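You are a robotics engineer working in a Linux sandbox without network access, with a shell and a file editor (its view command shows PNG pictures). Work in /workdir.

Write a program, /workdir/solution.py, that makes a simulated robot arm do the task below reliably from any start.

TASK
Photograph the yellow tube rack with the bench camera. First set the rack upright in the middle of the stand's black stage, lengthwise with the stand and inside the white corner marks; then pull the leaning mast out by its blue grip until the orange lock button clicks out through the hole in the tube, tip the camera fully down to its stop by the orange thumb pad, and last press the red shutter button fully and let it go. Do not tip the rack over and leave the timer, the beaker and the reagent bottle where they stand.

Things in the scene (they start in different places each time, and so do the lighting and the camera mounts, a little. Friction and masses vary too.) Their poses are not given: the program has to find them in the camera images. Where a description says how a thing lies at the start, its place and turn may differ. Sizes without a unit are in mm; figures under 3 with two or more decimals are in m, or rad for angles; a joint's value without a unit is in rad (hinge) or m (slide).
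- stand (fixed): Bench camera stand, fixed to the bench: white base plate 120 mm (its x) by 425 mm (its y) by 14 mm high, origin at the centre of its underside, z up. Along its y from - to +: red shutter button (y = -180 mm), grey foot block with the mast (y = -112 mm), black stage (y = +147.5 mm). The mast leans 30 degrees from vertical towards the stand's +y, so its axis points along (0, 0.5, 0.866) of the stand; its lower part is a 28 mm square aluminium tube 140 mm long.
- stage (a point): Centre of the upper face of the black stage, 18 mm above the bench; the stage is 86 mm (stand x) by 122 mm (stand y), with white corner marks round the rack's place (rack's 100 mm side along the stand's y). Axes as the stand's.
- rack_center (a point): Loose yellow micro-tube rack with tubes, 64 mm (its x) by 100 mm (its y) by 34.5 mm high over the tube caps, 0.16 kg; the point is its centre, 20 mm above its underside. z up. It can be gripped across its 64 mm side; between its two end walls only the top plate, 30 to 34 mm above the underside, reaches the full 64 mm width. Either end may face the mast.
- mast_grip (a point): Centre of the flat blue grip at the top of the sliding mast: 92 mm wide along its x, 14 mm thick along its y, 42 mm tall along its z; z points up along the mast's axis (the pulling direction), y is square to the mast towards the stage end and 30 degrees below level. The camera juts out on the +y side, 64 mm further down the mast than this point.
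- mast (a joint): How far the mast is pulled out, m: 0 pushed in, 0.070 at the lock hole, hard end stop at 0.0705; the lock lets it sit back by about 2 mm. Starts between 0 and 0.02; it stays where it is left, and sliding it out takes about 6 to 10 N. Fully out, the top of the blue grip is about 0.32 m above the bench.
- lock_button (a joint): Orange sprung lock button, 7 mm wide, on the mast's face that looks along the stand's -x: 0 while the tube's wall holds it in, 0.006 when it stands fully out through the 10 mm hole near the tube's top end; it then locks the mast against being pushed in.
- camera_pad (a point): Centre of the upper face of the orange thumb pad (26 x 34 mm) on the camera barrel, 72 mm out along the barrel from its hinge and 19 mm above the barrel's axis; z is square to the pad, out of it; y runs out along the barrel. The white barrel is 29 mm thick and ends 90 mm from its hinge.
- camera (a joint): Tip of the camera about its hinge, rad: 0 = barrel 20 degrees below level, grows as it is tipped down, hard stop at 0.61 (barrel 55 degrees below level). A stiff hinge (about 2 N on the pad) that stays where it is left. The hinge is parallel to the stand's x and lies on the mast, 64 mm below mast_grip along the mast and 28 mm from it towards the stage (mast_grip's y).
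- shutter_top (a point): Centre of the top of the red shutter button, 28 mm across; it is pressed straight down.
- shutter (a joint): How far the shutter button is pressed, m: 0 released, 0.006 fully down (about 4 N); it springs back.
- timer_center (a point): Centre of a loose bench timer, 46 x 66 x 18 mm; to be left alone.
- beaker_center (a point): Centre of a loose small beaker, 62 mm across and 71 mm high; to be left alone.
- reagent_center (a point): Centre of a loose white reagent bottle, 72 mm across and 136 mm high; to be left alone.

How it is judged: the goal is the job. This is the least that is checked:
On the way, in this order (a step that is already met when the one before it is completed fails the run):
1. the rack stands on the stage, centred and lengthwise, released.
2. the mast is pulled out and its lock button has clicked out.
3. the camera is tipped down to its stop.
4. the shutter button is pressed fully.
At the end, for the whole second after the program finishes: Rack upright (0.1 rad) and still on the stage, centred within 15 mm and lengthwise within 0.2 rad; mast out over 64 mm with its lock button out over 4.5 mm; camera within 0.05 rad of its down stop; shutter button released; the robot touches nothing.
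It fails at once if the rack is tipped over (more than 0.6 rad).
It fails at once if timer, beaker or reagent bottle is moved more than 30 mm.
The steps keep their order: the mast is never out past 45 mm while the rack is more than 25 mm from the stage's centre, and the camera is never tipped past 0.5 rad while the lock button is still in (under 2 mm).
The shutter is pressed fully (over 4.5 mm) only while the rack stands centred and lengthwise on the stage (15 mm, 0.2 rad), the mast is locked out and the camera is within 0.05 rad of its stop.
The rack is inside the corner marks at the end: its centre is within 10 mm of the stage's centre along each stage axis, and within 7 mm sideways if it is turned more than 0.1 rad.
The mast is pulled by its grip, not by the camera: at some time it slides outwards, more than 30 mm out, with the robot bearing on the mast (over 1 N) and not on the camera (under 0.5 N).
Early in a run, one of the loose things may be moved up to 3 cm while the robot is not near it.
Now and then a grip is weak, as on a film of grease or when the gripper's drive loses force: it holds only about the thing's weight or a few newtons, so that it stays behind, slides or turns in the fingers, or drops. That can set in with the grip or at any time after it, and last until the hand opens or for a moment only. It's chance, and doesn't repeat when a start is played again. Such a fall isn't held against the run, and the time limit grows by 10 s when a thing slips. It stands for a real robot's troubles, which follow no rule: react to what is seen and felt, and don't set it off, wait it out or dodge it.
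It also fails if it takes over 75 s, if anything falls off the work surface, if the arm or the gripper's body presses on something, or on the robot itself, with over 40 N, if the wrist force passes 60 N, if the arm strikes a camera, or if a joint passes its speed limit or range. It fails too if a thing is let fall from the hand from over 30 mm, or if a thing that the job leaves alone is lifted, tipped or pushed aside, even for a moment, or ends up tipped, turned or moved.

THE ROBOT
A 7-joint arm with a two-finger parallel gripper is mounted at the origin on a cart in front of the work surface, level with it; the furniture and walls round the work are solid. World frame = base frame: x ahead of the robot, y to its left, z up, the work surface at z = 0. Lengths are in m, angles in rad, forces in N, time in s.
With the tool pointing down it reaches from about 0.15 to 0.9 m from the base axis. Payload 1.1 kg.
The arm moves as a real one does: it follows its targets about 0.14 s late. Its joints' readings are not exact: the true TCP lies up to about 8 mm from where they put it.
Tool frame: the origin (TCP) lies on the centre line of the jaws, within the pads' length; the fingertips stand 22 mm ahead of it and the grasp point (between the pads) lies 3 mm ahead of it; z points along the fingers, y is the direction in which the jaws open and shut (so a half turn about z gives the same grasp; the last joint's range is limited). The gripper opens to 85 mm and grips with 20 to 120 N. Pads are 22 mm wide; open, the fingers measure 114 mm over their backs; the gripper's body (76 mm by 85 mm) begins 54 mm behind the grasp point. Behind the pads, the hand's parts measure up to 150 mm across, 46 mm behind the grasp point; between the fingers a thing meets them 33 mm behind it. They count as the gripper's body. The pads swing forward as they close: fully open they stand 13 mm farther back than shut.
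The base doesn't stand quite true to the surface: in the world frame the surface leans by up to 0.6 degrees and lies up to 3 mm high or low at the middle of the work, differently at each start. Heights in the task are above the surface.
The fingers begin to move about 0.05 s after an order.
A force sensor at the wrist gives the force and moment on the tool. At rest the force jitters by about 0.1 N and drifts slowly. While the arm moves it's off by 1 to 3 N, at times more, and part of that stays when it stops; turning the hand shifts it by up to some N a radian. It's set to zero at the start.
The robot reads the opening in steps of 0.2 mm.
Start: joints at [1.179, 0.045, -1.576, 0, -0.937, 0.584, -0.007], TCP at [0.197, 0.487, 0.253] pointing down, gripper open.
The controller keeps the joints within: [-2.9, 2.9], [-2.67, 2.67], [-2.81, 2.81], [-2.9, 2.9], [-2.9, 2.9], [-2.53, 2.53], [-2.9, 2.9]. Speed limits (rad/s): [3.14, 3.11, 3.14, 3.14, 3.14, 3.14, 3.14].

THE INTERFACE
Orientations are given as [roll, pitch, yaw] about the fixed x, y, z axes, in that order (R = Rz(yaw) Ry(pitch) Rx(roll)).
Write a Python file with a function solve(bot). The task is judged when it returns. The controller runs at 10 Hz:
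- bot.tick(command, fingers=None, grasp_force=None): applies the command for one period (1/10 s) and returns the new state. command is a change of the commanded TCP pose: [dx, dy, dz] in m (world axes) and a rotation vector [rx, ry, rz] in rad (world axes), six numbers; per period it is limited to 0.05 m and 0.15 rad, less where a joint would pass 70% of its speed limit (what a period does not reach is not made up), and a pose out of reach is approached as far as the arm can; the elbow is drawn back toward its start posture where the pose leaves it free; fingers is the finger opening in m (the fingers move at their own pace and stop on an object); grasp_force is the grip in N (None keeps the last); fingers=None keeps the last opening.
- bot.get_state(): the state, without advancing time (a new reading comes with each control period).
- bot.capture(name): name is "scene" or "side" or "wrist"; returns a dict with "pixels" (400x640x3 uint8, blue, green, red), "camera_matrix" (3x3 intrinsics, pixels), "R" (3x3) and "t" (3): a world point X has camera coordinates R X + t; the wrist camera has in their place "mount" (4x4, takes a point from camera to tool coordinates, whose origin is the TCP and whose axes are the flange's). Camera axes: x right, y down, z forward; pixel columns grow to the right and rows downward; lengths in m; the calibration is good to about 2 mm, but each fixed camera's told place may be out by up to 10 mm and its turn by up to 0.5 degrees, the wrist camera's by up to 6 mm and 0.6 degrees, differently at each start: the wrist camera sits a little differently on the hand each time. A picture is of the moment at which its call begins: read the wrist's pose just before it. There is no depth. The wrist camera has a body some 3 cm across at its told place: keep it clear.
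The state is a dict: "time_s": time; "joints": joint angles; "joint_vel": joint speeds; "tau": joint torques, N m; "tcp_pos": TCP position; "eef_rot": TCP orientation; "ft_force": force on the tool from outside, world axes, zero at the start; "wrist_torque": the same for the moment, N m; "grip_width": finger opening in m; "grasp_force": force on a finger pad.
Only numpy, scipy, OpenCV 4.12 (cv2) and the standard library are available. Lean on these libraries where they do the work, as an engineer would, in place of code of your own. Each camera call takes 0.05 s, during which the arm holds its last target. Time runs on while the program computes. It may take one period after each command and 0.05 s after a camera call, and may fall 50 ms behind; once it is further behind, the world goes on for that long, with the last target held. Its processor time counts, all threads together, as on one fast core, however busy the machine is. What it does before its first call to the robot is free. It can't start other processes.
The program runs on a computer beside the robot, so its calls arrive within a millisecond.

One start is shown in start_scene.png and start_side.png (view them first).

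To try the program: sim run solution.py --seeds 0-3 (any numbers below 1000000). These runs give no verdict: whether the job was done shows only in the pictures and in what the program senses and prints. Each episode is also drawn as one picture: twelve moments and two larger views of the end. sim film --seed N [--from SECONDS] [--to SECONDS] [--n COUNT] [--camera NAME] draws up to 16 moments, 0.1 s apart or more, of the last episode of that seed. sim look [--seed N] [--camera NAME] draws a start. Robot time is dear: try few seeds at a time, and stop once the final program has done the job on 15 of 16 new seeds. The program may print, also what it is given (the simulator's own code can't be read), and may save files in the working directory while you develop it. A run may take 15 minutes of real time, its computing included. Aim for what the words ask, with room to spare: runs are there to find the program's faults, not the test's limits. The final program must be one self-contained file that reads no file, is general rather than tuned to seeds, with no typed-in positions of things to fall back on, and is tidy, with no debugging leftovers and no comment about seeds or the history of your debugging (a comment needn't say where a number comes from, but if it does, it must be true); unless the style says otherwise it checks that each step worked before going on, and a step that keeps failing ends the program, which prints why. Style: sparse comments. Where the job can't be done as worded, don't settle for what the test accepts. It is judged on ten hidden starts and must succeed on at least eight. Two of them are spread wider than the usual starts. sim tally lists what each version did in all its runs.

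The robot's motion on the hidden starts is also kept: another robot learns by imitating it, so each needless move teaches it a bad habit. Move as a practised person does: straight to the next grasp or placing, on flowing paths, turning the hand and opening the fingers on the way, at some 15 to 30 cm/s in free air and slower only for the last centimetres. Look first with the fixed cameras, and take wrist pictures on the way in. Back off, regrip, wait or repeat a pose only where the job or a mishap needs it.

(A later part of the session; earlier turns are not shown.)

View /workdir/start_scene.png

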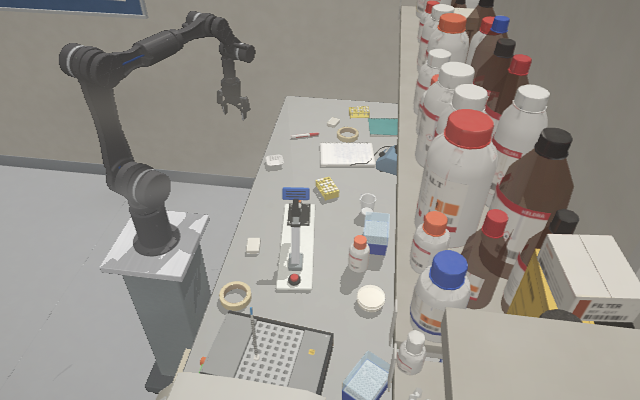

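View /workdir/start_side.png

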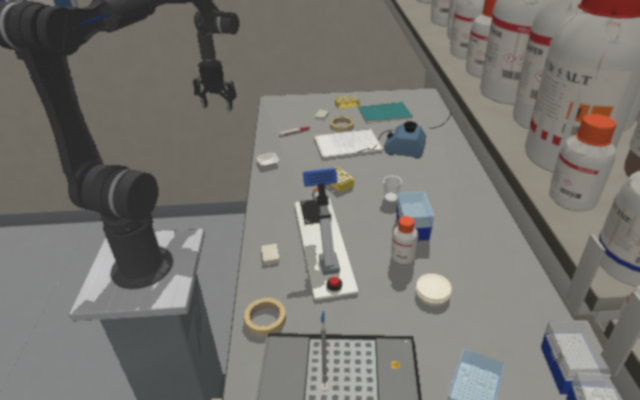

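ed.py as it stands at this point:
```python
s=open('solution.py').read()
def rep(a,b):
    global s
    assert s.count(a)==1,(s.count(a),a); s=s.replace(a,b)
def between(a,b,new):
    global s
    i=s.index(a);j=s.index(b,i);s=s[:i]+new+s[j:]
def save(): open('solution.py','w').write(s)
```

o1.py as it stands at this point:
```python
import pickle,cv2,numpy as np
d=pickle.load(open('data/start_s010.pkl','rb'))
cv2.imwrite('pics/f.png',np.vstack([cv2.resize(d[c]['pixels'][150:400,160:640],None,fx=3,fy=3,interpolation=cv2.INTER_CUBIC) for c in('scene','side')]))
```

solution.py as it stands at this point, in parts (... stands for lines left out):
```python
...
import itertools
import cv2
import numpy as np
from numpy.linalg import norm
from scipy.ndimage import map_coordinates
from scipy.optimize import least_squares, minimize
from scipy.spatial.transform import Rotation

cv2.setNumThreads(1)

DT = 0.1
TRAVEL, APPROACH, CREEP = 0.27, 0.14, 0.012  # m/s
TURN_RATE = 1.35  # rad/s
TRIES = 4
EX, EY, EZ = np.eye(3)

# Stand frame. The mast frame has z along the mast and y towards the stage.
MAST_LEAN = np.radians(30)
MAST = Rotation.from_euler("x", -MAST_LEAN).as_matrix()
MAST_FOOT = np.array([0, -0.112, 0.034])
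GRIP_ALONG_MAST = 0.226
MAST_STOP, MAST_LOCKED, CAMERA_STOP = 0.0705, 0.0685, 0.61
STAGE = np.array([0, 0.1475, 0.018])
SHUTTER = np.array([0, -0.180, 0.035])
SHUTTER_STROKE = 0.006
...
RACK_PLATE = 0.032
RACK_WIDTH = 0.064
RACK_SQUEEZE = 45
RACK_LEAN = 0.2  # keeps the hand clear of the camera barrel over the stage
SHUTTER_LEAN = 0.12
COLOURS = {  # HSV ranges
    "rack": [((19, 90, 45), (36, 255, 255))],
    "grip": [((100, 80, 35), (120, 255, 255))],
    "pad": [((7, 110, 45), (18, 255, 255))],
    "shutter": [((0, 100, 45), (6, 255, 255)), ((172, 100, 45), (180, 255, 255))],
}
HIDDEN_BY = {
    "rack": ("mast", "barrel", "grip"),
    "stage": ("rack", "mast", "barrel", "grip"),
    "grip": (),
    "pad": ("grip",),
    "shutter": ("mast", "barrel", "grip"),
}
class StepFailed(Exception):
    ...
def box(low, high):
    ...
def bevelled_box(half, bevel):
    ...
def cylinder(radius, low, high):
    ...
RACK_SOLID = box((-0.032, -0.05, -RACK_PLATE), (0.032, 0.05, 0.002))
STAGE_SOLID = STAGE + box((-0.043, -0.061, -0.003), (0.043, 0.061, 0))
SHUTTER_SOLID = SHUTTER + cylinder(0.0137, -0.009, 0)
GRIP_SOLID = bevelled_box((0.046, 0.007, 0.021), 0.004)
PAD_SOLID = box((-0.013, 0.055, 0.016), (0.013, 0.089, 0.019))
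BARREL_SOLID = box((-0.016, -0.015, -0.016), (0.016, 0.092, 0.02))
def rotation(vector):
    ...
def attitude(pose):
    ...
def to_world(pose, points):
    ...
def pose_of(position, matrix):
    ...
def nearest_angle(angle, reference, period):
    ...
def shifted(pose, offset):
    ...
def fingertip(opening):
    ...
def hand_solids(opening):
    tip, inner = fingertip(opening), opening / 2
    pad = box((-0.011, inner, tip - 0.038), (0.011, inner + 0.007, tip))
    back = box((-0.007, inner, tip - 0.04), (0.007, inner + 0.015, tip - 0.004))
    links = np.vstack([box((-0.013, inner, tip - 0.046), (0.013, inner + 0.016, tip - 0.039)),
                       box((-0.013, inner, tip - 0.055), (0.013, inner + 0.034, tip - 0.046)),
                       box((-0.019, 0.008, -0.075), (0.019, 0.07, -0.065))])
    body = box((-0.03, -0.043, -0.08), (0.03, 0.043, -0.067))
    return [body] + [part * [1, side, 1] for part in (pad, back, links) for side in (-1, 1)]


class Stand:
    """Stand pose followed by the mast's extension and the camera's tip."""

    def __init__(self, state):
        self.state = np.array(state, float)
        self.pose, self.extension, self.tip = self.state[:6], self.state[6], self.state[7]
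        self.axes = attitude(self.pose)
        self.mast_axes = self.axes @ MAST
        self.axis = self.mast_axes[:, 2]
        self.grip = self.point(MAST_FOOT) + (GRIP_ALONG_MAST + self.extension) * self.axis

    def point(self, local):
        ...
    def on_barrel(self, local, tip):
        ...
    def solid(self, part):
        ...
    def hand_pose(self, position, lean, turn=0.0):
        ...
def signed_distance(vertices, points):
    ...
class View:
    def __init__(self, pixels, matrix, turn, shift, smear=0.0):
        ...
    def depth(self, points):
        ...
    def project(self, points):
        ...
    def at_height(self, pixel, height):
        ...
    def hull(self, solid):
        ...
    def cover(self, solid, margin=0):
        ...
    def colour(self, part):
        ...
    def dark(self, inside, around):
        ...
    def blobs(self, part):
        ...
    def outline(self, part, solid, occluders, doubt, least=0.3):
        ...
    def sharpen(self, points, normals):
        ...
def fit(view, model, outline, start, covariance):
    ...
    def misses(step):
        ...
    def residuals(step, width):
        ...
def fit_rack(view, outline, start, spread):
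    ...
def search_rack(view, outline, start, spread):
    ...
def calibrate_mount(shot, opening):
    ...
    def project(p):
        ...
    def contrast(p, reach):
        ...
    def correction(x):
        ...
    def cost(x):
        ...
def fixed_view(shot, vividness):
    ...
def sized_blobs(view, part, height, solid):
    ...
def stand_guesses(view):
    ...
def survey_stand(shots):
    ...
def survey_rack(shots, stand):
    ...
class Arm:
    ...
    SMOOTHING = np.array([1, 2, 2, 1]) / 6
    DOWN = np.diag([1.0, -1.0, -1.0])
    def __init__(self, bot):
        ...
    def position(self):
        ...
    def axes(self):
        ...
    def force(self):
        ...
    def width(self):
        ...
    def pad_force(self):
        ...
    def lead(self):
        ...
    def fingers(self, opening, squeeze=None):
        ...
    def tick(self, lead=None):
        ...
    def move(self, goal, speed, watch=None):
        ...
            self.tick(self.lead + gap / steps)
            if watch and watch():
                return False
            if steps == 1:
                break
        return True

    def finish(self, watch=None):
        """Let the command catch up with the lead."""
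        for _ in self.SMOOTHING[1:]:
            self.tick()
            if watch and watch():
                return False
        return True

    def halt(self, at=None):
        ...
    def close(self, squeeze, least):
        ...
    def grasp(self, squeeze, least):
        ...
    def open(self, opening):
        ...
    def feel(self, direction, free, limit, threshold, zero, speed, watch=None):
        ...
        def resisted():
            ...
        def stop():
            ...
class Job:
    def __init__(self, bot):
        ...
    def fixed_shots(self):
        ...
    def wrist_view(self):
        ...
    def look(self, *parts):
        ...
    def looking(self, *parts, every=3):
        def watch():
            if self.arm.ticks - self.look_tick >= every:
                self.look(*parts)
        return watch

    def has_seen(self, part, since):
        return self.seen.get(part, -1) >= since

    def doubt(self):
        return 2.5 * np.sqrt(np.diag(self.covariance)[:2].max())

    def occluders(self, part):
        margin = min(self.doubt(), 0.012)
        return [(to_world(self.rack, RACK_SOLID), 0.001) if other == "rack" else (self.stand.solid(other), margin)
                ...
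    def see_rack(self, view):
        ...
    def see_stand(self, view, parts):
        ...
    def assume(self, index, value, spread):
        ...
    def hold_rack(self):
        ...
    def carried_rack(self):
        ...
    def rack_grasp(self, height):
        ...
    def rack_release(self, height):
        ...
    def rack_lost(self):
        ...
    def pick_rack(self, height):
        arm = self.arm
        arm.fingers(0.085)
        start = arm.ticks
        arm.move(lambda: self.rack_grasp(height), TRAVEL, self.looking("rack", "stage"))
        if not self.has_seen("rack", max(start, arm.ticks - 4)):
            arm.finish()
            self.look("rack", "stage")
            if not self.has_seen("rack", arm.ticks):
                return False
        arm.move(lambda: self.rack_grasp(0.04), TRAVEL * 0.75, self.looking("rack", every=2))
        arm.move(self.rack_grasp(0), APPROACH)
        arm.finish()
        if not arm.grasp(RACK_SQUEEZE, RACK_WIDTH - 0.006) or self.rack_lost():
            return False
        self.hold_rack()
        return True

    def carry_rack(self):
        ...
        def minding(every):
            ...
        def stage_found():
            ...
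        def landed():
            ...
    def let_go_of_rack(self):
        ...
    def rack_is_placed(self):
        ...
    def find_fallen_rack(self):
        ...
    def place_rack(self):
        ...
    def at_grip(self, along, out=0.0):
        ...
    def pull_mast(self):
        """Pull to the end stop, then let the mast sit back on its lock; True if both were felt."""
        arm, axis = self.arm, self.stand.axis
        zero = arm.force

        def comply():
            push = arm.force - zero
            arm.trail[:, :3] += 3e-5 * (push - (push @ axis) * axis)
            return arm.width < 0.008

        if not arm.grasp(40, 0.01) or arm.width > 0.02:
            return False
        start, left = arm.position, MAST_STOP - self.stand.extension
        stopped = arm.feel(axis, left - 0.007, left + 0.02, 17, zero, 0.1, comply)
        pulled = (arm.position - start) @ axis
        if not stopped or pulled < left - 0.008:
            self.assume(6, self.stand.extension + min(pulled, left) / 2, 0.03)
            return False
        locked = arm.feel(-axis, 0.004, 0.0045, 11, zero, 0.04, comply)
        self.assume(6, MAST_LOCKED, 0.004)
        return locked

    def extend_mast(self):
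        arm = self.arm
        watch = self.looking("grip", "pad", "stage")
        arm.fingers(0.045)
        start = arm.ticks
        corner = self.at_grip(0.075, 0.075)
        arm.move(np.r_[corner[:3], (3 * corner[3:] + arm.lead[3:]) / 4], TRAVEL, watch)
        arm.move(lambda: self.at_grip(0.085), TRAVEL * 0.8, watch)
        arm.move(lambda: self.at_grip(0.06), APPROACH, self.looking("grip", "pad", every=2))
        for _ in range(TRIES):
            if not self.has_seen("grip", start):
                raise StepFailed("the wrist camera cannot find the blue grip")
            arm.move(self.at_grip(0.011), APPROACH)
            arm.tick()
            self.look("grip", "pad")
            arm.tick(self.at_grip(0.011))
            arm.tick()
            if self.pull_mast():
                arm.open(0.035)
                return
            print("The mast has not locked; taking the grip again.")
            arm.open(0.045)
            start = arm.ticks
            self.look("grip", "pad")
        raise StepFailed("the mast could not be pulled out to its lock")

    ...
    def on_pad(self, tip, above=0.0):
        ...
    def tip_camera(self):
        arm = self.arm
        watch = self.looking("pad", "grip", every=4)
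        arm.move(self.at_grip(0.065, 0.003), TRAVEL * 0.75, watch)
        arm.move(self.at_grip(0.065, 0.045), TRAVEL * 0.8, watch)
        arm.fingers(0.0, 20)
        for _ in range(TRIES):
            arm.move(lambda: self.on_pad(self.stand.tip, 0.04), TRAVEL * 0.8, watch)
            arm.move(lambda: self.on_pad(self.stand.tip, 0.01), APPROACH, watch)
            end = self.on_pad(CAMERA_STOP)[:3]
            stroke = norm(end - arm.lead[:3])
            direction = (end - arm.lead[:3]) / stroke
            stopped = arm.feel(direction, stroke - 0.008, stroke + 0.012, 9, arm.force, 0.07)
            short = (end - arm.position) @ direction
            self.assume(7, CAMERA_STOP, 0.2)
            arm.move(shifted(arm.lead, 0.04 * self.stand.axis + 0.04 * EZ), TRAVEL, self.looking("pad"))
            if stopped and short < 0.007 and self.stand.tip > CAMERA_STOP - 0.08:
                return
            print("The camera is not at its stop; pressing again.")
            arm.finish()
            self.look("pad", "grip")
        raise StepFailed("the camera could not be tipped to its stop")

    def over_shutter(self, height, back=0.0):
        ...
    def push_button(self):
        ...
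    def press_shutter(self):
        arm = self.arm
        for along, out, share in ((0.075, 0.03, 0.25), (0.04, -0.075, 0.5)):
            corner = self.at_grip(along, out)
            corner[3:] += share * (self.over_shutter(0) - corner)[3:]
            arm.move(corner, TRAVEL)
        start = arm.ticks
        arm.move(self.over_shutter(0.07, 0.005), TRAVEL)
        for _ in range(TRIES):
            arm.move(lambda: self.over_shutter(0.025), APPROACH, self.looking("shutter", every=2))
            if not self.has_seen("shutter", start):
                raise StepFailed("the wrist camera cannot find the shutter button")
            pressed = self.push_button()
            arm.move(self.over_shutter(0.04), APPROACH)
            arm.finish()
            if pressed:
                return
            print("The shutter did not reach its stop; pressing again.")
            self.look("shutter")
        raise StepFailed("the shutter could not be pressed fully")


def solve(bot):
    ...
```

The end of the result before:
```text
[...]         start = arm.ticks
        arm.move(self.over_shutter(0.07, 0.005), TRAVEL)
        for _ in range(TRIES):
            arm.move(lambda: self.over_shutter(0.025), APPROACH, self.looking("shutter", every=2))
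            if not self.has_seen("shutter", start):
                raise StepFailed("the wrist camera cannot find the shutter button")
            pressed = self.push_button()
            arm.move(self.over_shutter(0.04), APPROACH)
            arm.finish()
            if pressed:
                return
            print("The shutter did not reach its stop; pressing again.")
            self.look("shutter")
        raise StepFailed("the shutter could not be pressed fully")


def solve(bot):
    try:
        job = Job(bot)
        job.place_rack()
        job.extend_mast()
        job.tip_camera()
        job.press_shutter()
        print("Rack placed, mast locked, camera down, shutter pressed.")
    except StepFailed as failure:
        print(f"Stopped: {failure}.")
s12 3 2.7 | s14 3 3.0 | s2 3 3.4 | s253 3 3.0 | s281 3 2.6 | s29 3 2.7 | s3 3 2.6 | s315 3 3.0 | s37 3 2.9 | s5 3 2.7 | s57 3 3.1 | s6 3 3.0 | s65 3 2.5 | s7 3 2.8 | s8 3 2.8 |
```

```bash
cd /workdir; cat > ed9.py <<'E'
from ed import *
between('    def finish(self','    def halt','''    def finish(self):
        """Let the command catch up with the lead."""
        for _ in self.SMOOTHING[1:]:
            self.tick()

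''')
rep('''    def doubt(self):''','''    def make_sure_of(self, part, since):
        """True if the part was seen since that tick, if need be after stopping for another look."""
        if not self.has_seen(part, since):
            self.arm.finish()
            self.look(part)
        return self.has_seen(part, since)

    def doubt(self):''')
rep('''        if not self.has_seen("rack", max(start, arm.ticks - 4)):
            arm.finish()
            self.look("rack", "stage")
            if not self.has_seen("rack", arm.ticks):
                return False
''','''        if not self.make_sure_of("rack", max(start, arm.ticks - 4)):
            return False
''')
rep('if not self.has_seen("grip", start):','if not self.make_sure_of("grip", start):')
rep('if not self.has_seen("shutter", start):','if not self.make_sure_of("shutter", start):')
rep('''self.assume(6, self.stand.extension''','''self.assume(Stand.EXTENSION, self.stand.extension''')
rep('self.assume(6, MAST_LOCKED','self.assume(Stand.EXTENSION, MAST_LOCKED')
rep('self.assume(7,','self.assume(Stand.TIP,')
rep('''the camera's tip."""

''','''the camera's tip."""

    EXTENSION, TIP = 6, 7

''')
rep('self.state[:6], self.state[6], self.state[7]','self.state[:6], self.state[self.EXTENSION], self.state[self.TIP]')
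rep('        self.pose, self.extension, self.tip = self.state[:6], self.state[self.EXTENSION], self.state[self.TIP]','        self.pose = self.state[:6]\n        self.extension, self.tip = self.state[self.EXTENSION], self.state[self.TIP]')
rep('EX, EY, EZ = np.eye(3)','EZ = np.array([0.0, 0.0, 1.0])')
save()
E
python3 ed9.py; grep -nE '\bE[XY]\b' solution.py; sim run solution.py --seeds 5000-5007 | tee final1.txt
```

```text
seed 5000: ran (22.0 s)
  peaks (forces smoothed over 0.04 s; joint_speed as a share of its limit): {'wrist_N': 20.67, 'joint_speed': 0.43}
  printed:
    Rack placed, mast locked, camera down, shutter pressed.
seed 5001: ran (21.15 s)
  peaks (forces smoothed over 0.04 s; joint_speed as a share of its limit): {'wrist_N': 24.47, 'joint_speed': 0.39}
  printed:
    Rack placed, mast locked, camera down, shutter pressed.
seed 5002: ran (21.5 s)
  peaks (forces smoothed over 0.04 s; joint_speed as a share of its limit): {'wrist_N': 22.09, 'joint_speed': 0.39}
  printed:
    Rack placed, mast locked, camera down, shutter pressed.
seed 5003: ran (25.6 s)
  peaks (forces smoothed over 0.04 s; joint_speed as a share of its limit): {'wrist_N': 22.41, 'joint_speed': 0.4}
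  printed:
    The rack is not in its place; taking it again.
    Rack placed, mast locked, camera down, shutter pressed.
seed 5004: ran (21.6 s)
  peaks (forces smoothed over 0.04 s; joint_speed as a share of its limit): {'wrist_N': 29.58, 'joint_speed': 0.4}
  printed:
    Rack placed, mast locked, camera down, shutter pressed.
seed 5005: ran (21.95 s)
  peaks (forces smoothed over 0.04 s; joint_speed as a share of its limit): {'wrist_N': 28.78, 'joint_speed': 0.44}
  printed:
    Rack placed, mast locked, camera down, shutter pressed.
seed 5006: ran (22.15 s)
  peaks (forces smoothed over 0.04 s; joint_speed as a share of its limit): {'wrist_N': 26.66, 'joint_speed': 0.4}
  printed:
    Rack placed, mast locked, camera down, shutter pressed.
seed 5007: ran (21.8 s)
  peaks (forces smoothed over 0.04 s; joint_speed as a share of its limit): {'wrist_N': 26.12, 'joint_speed': 0.39}
  printed:
    Rack placed, mast locked, camera down, shutter pressed.
seed 5000 drawn, picture: /workdir/pics/film_54_5000.png
seed 5001 drawn, picture: /workdir/pics/film_54_5001.png
seed 5002 drawn, picture: /workdir/pics/film_54_5002.png
seed 5003 drawn, picture: /workdir/pics/film_54_5003.png
seed 5004 drawn, picture: /workdir/pics/film_54_5004.png
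seed 5005 drawn, picture: /workdir/pics/film_54_5005.png
seed 5006 drawn, picture: /workdir/pics/film_54_5006.png
seed 5007 drawn, picture: /workdir/pics/film_54_5007.png
8 run
```

```bash
cd /workdir; sim run solution.py --seeds 5008-5015 | grep -v drawn | tee final2.txt; sim tally | tail -2; sim film --seed 5003 --from 2.4 --to 8.4 --n 16 --camera wrist
```

```text
seed 5008: ran (22.4 s)
  peaks (forces smoothed over 0.04 s; joint_speed as a share of its limit): {'wrist_N': 24.38, 'joint_speed': 0.41}
  printed:
    Rack placed, mast locked, camera down, shutter pressed.
seed 5009: ran (21.65 s)
  peaks (forces smoothed over 0.04 s; joint_speed as a share of its limit): {'wrist_N': 24.09, 'joint_speed': 0.4}
  printed:
    Rack placed, mast locked, camera down, shutter pressed.
seed 5010: ran (22.2 s)
  peaks (forces smoothed over 0.04 s; joint_speed as a share of its limit): {'wrist_N': 19.27, 'joint_speed': 0.4}
  printed:
    Rack placed, mast locked, camera down, shutter pressed.
seed 5011: ran (22.65 s)
  peaks (forces smoothed over 0.04 s; joint_speed as a share of its limit): {'wrist_N': 22.05, 'joint_speed': 0.4}
  printed:
    Rack placed, mast locked, camera down, shutter pressed.
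seed 5012: ran (20.9 s)
  peaks (forces smoothed over 0.04 s; joint_speed as a share of its limit): {'wrist_N': 21.9, 'joint_speed': 0.4}
  printed:
    Rack placed, mast locked, camera down, shutter pressed.
seed 5013: ran (21.45 s)
  peaks (forces smoothed over 0.04 s; joint_speed as a share of its limit): {'wrist_N': 19.66, 'joint_speed': 0.38}
  printed:
    Rack placed, mast locked, camera down, shutter pressed.
seed 5014: ran (21.8 s)
  peaks (forces smoothed over 0.04 s; joint_speed as a share of its limit): {'wrist_N': 25.3, 'joint_speed': 0.43}
  printed:
    Rack placed, mast locked, camera down, shutter pressed.
seed 5015: ran (22.85 s)
  peaks (forces smoothed over 0.04 s; joint_speed as a share of its limit): {'wrist_N': 29.5, 'joint_speed': 0.4}
  printed:
    Rack placed, mast locked, camera down, shutter pressed.
8 run
version 8, dev.py: 2 runs, on seeds 2-3; peak wrist force 22 N, highest fall 24 mm, largest shift of a thing to be left alone 0 mm
version 9, solution.py as it stands: 16 runs, on seeds 5000-5015; peak wrist force 30 N, highest fall 0 mm, largest shift of a thing to be left alone 0 mm
picture: /workdir/pics/part_1_5003.png
```

View /workdir/pics/part_1_5003.png

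```bash
cd /workdir; cat final1.txt final2.txt | awk '/^seed [0-9]+: ran/{s=$2;sub(":","",s);t=$4;sub("\\(","",t);print s,t}' | while read s t; do a=$(python3 -c "print(round($t-5.1,1))"); b=$(python3 -c "print(round($t-1.95,1))"); f=$(sim film --seed $s --from $a --to $b --n 2 --camera wrist | sed 's/picture: //'); mv $f pics/v$s.png; done; python3 - <<'E'
import cv2,numpy as np
T=[cv2.imread(f'pics/v{s}.png') for s in range(5000,5016)];print(T[0].shape)
T=[t[:,:np.flatnonzero(t.sum((0,2)))[-1]+1] for t in T];k=960/T[0].shape[1]
T=[cv2.resize(t,(960,int(T[0].shape[0]*k)))for t in T]
cv2.imwrite('pics/f.png',np.vstack([np.hstack(T[i:i+2]) for i in range(0,16,2)]))
E
```

View /workdir/pics/f.png

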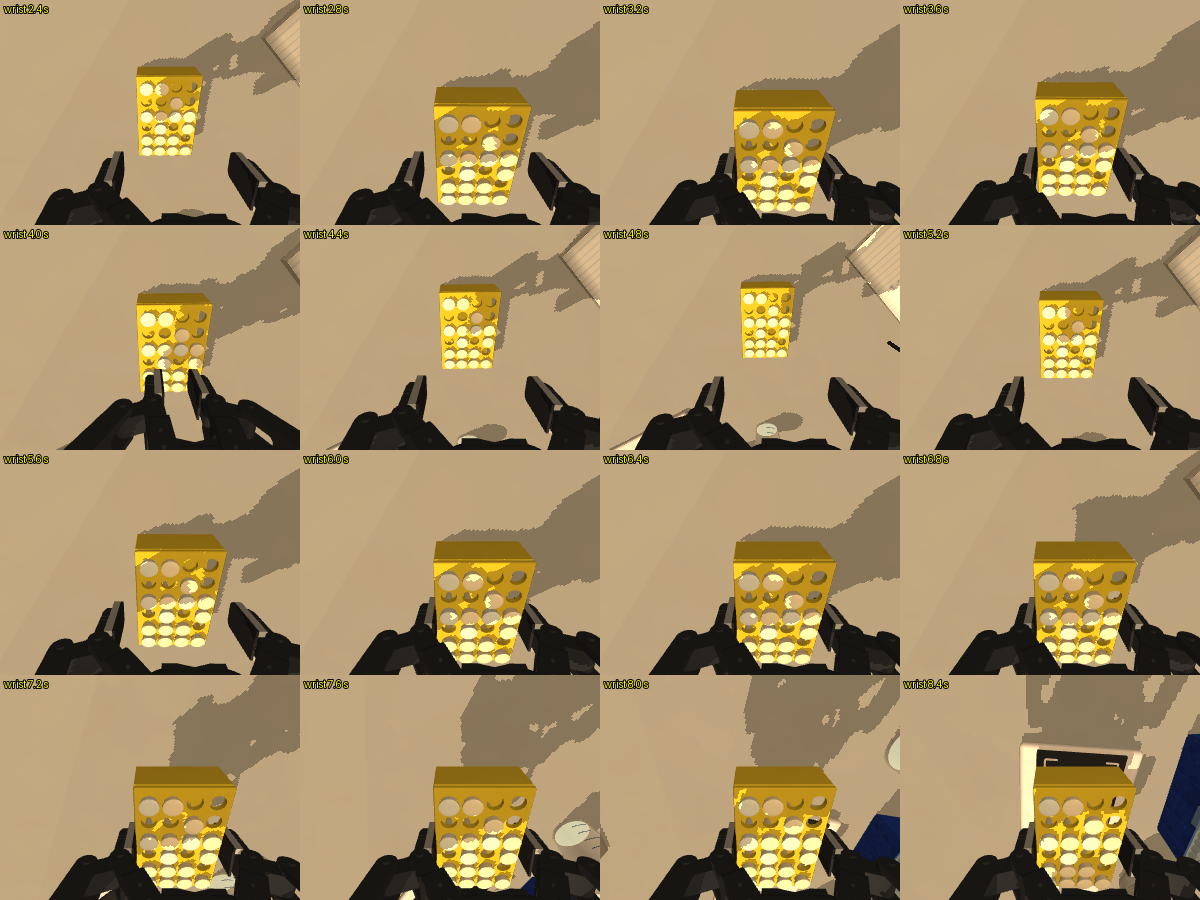

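```text
(450, 1200, 3)
```

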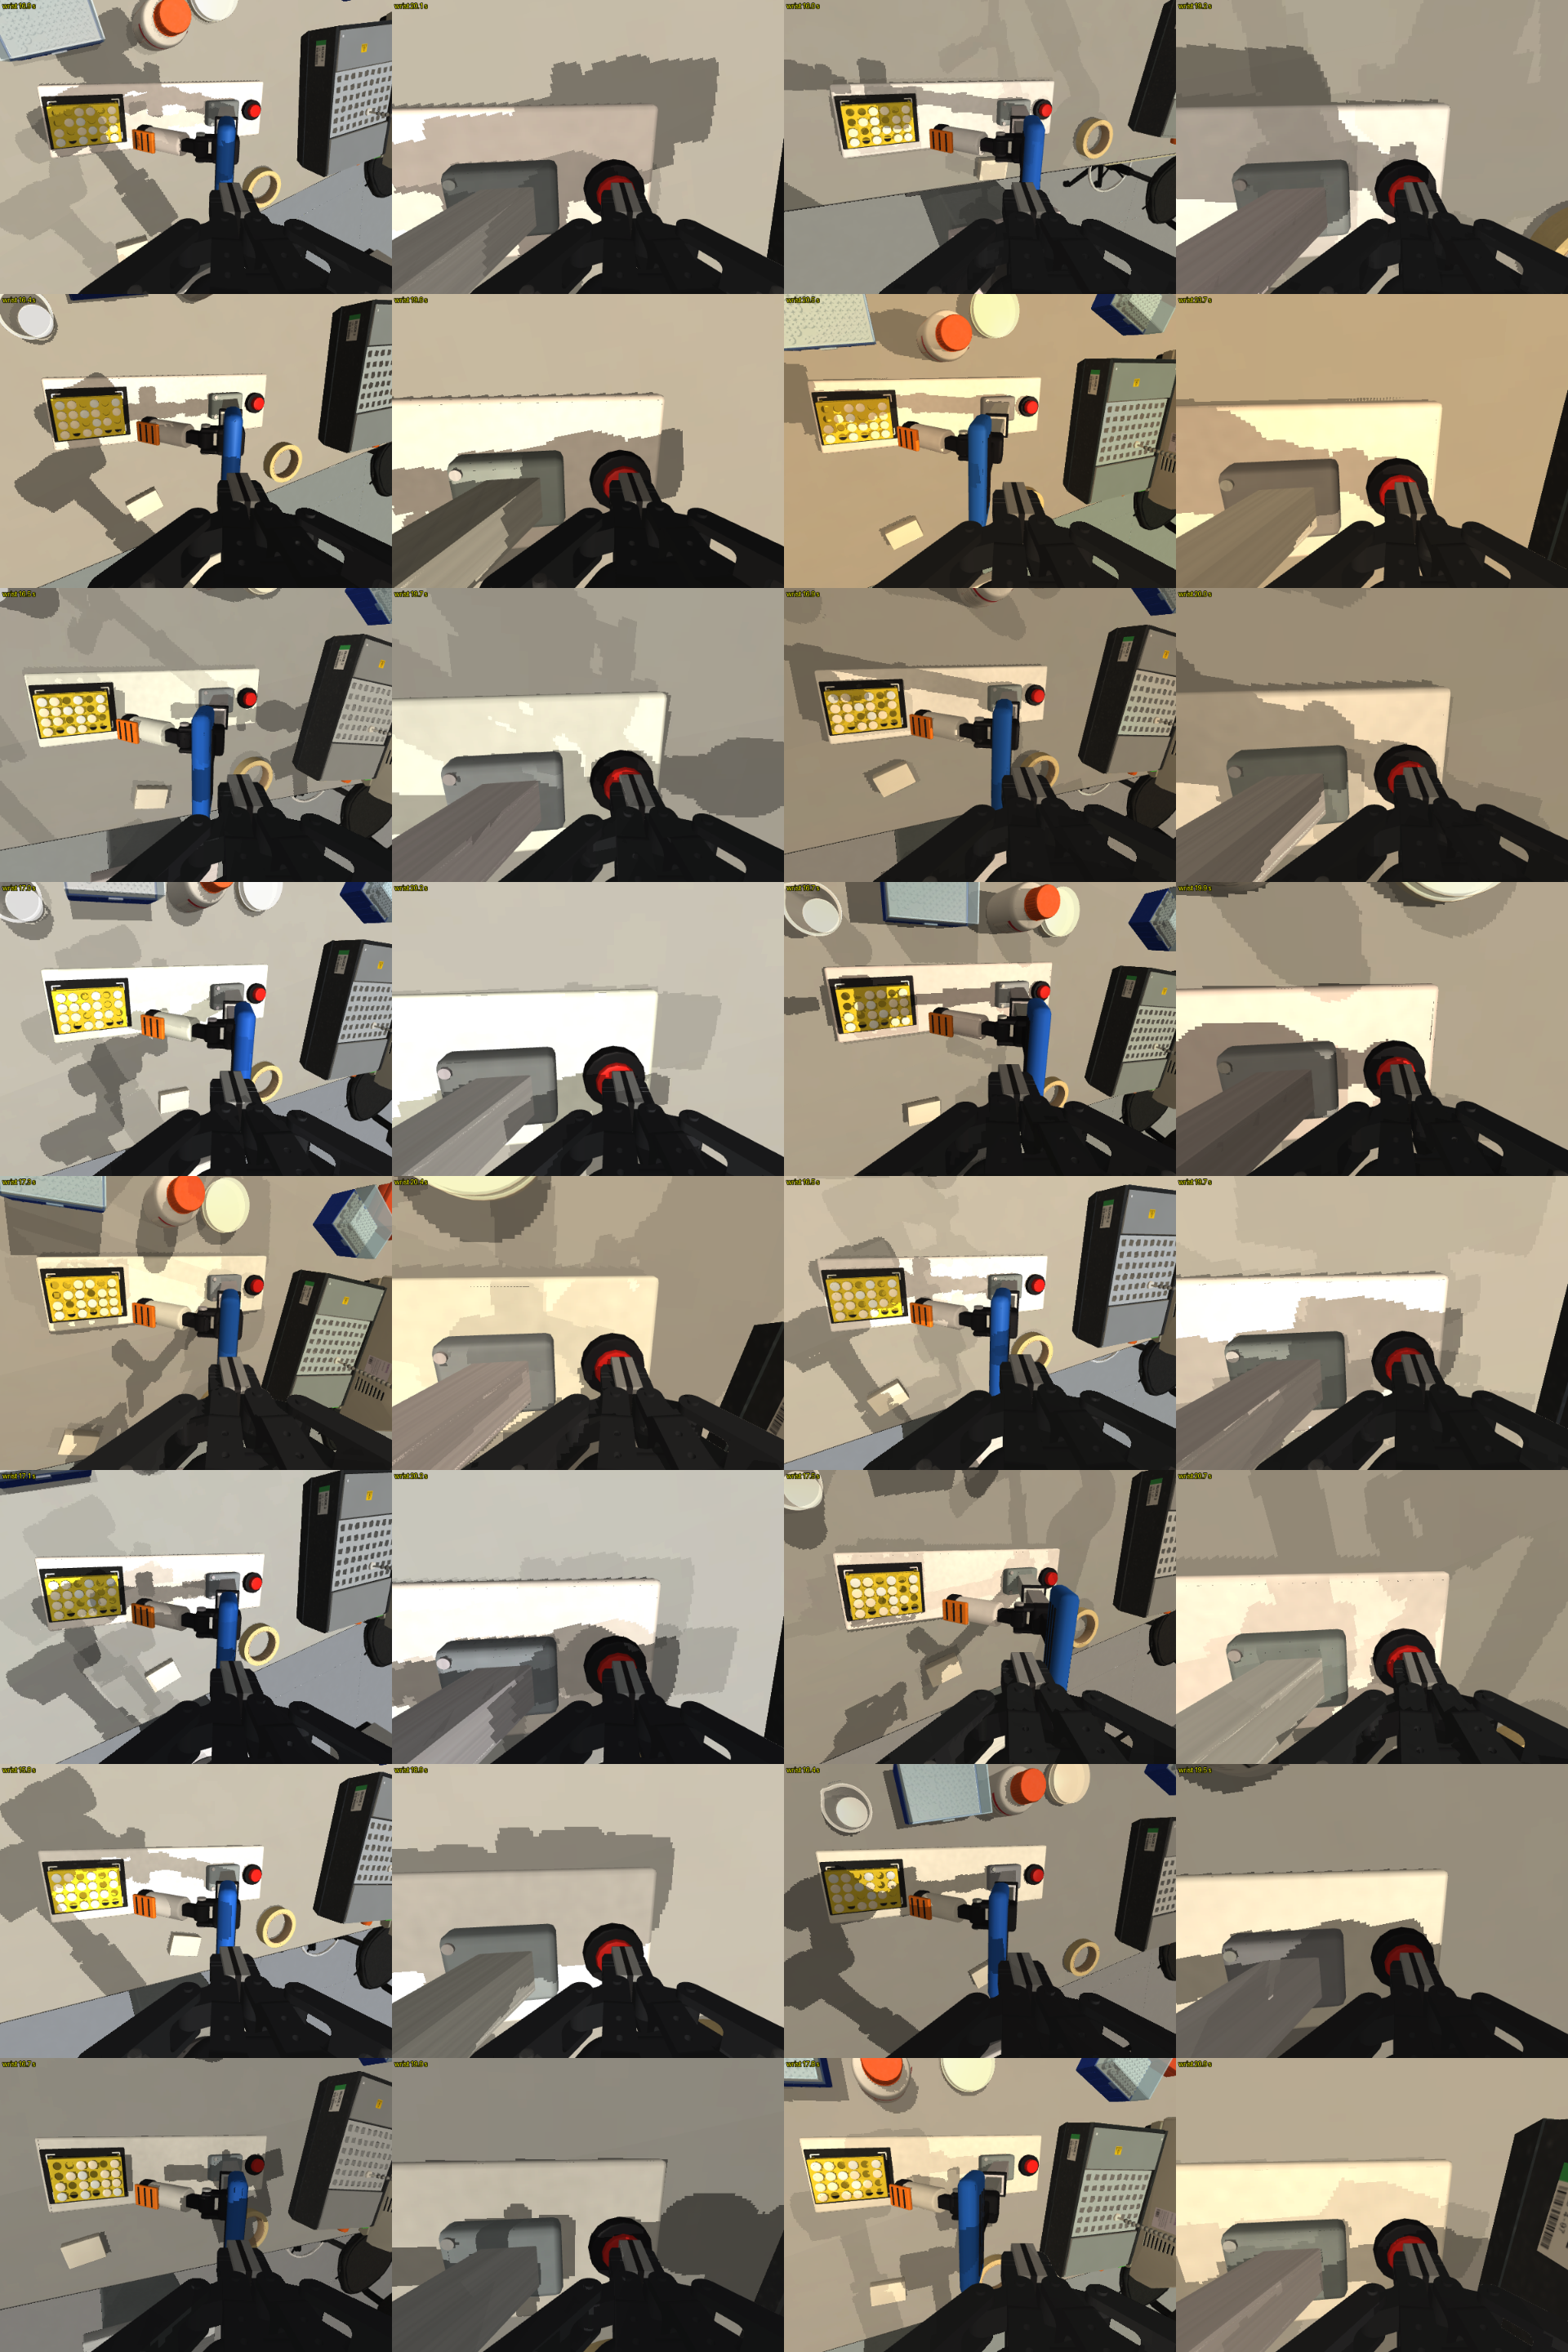

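```bash
cd /workdir; for s in 5003 5008 5015 5001; do f=$(sim film --seed $s --from 1 --to $([ $s = 5003 ] && echo 19.3 || echo 16) --n 2 --camera side | sed 's/picture: //'); mv $f pics/k$s.png; done; python3 - <<'E'
import cv2,numpy as np
R=[]
for s in(5003,5008,5015,5001):
    t=cv2.imread(f'pics/k{s}.png');R.append(np.vstack([cv2.resize(t[170:330,x+270:x+390],None,fx=4,fy=4,interpolation=cv2.INTER_CUBIC) for x in(0,600)]))
cv2.imwrite('pics/f.png',np.hstack(R))
E
grep -nE 'open\(|seed|pickle|TODO' solution.py | grep -v 'arm.open\|self.open\|def open'; wc -l solution.py
```

View /workdir/pics/f.png

```text
919 solution.py
```

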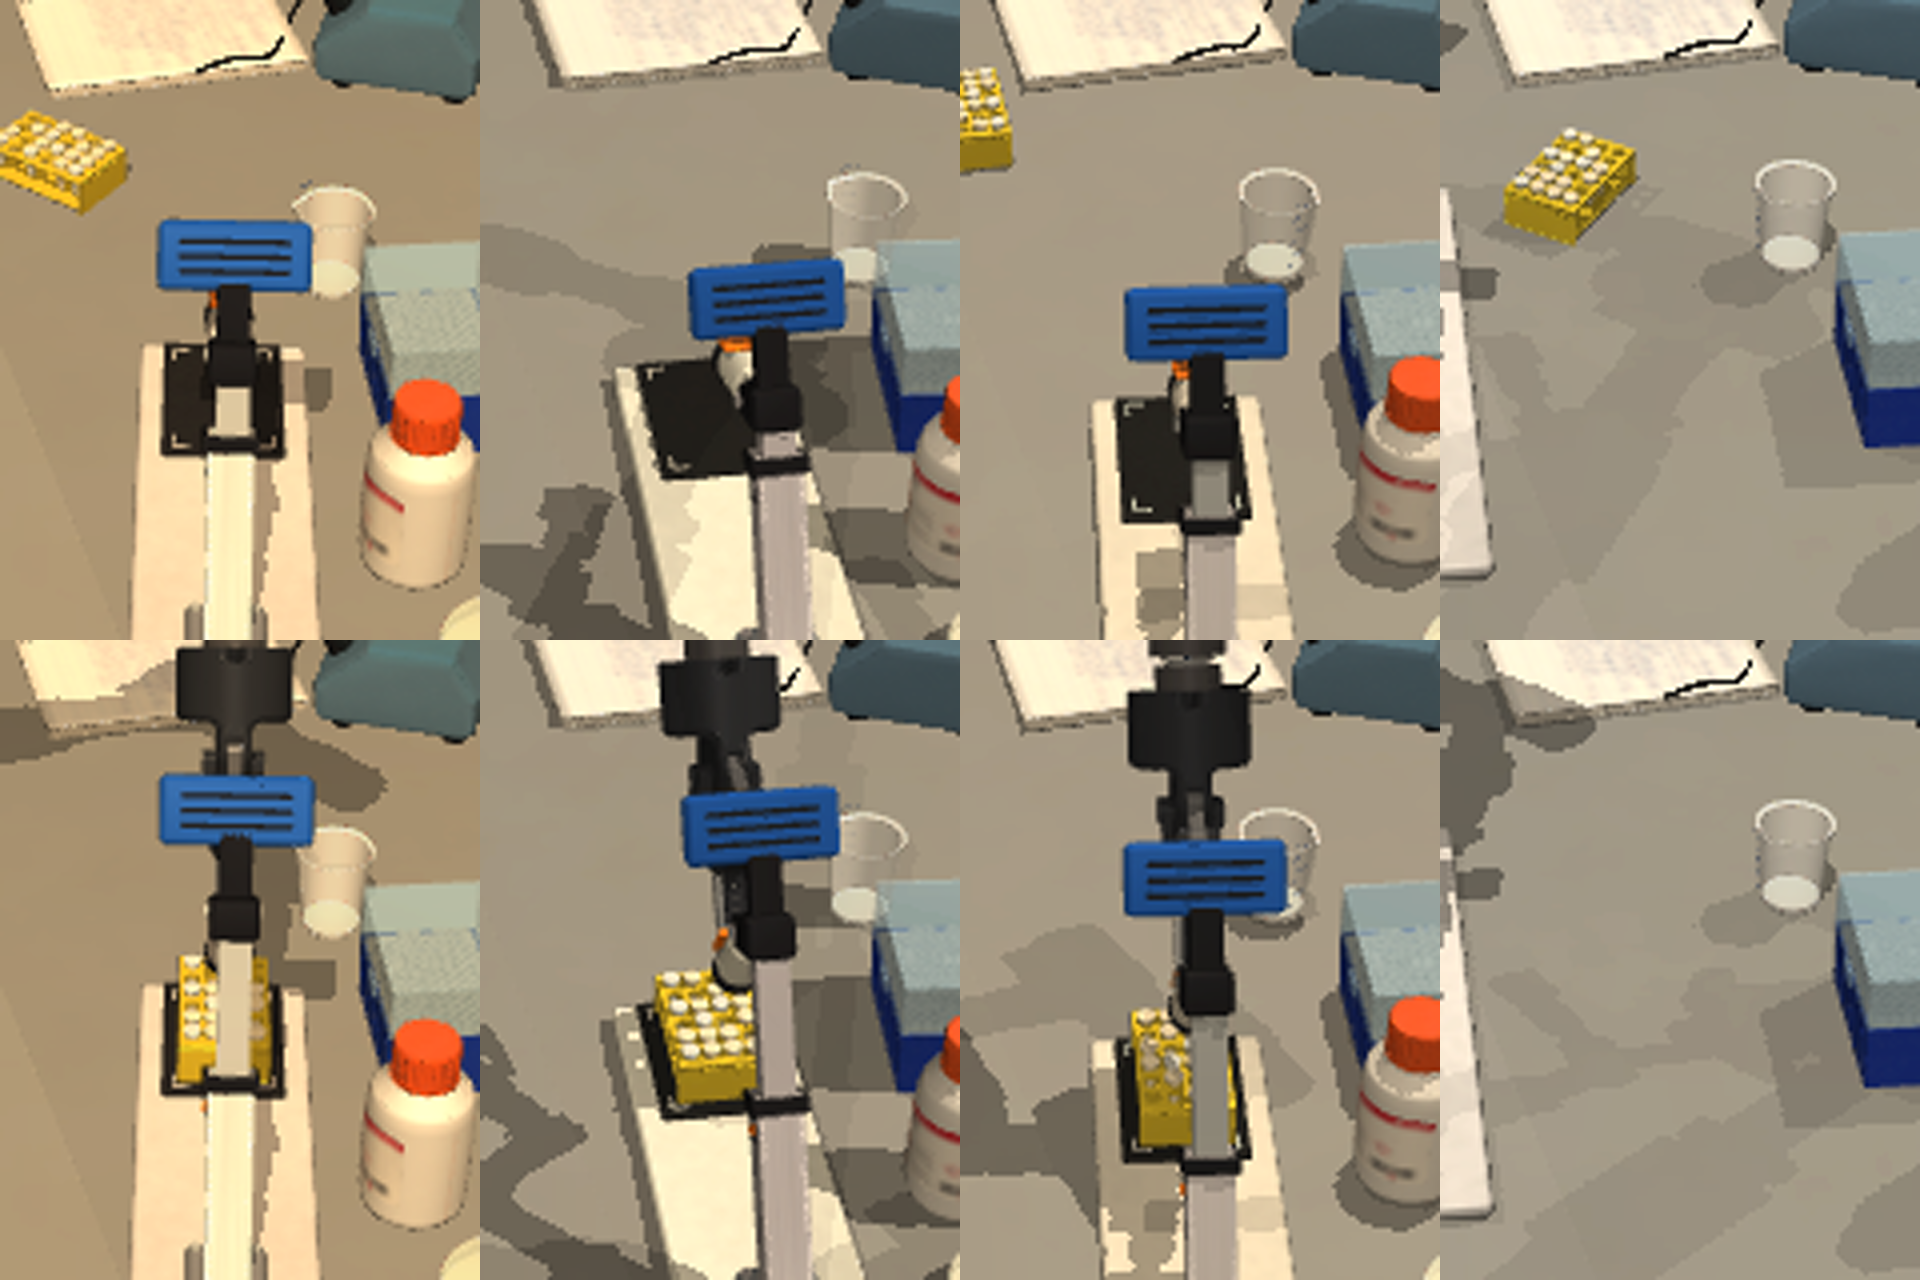

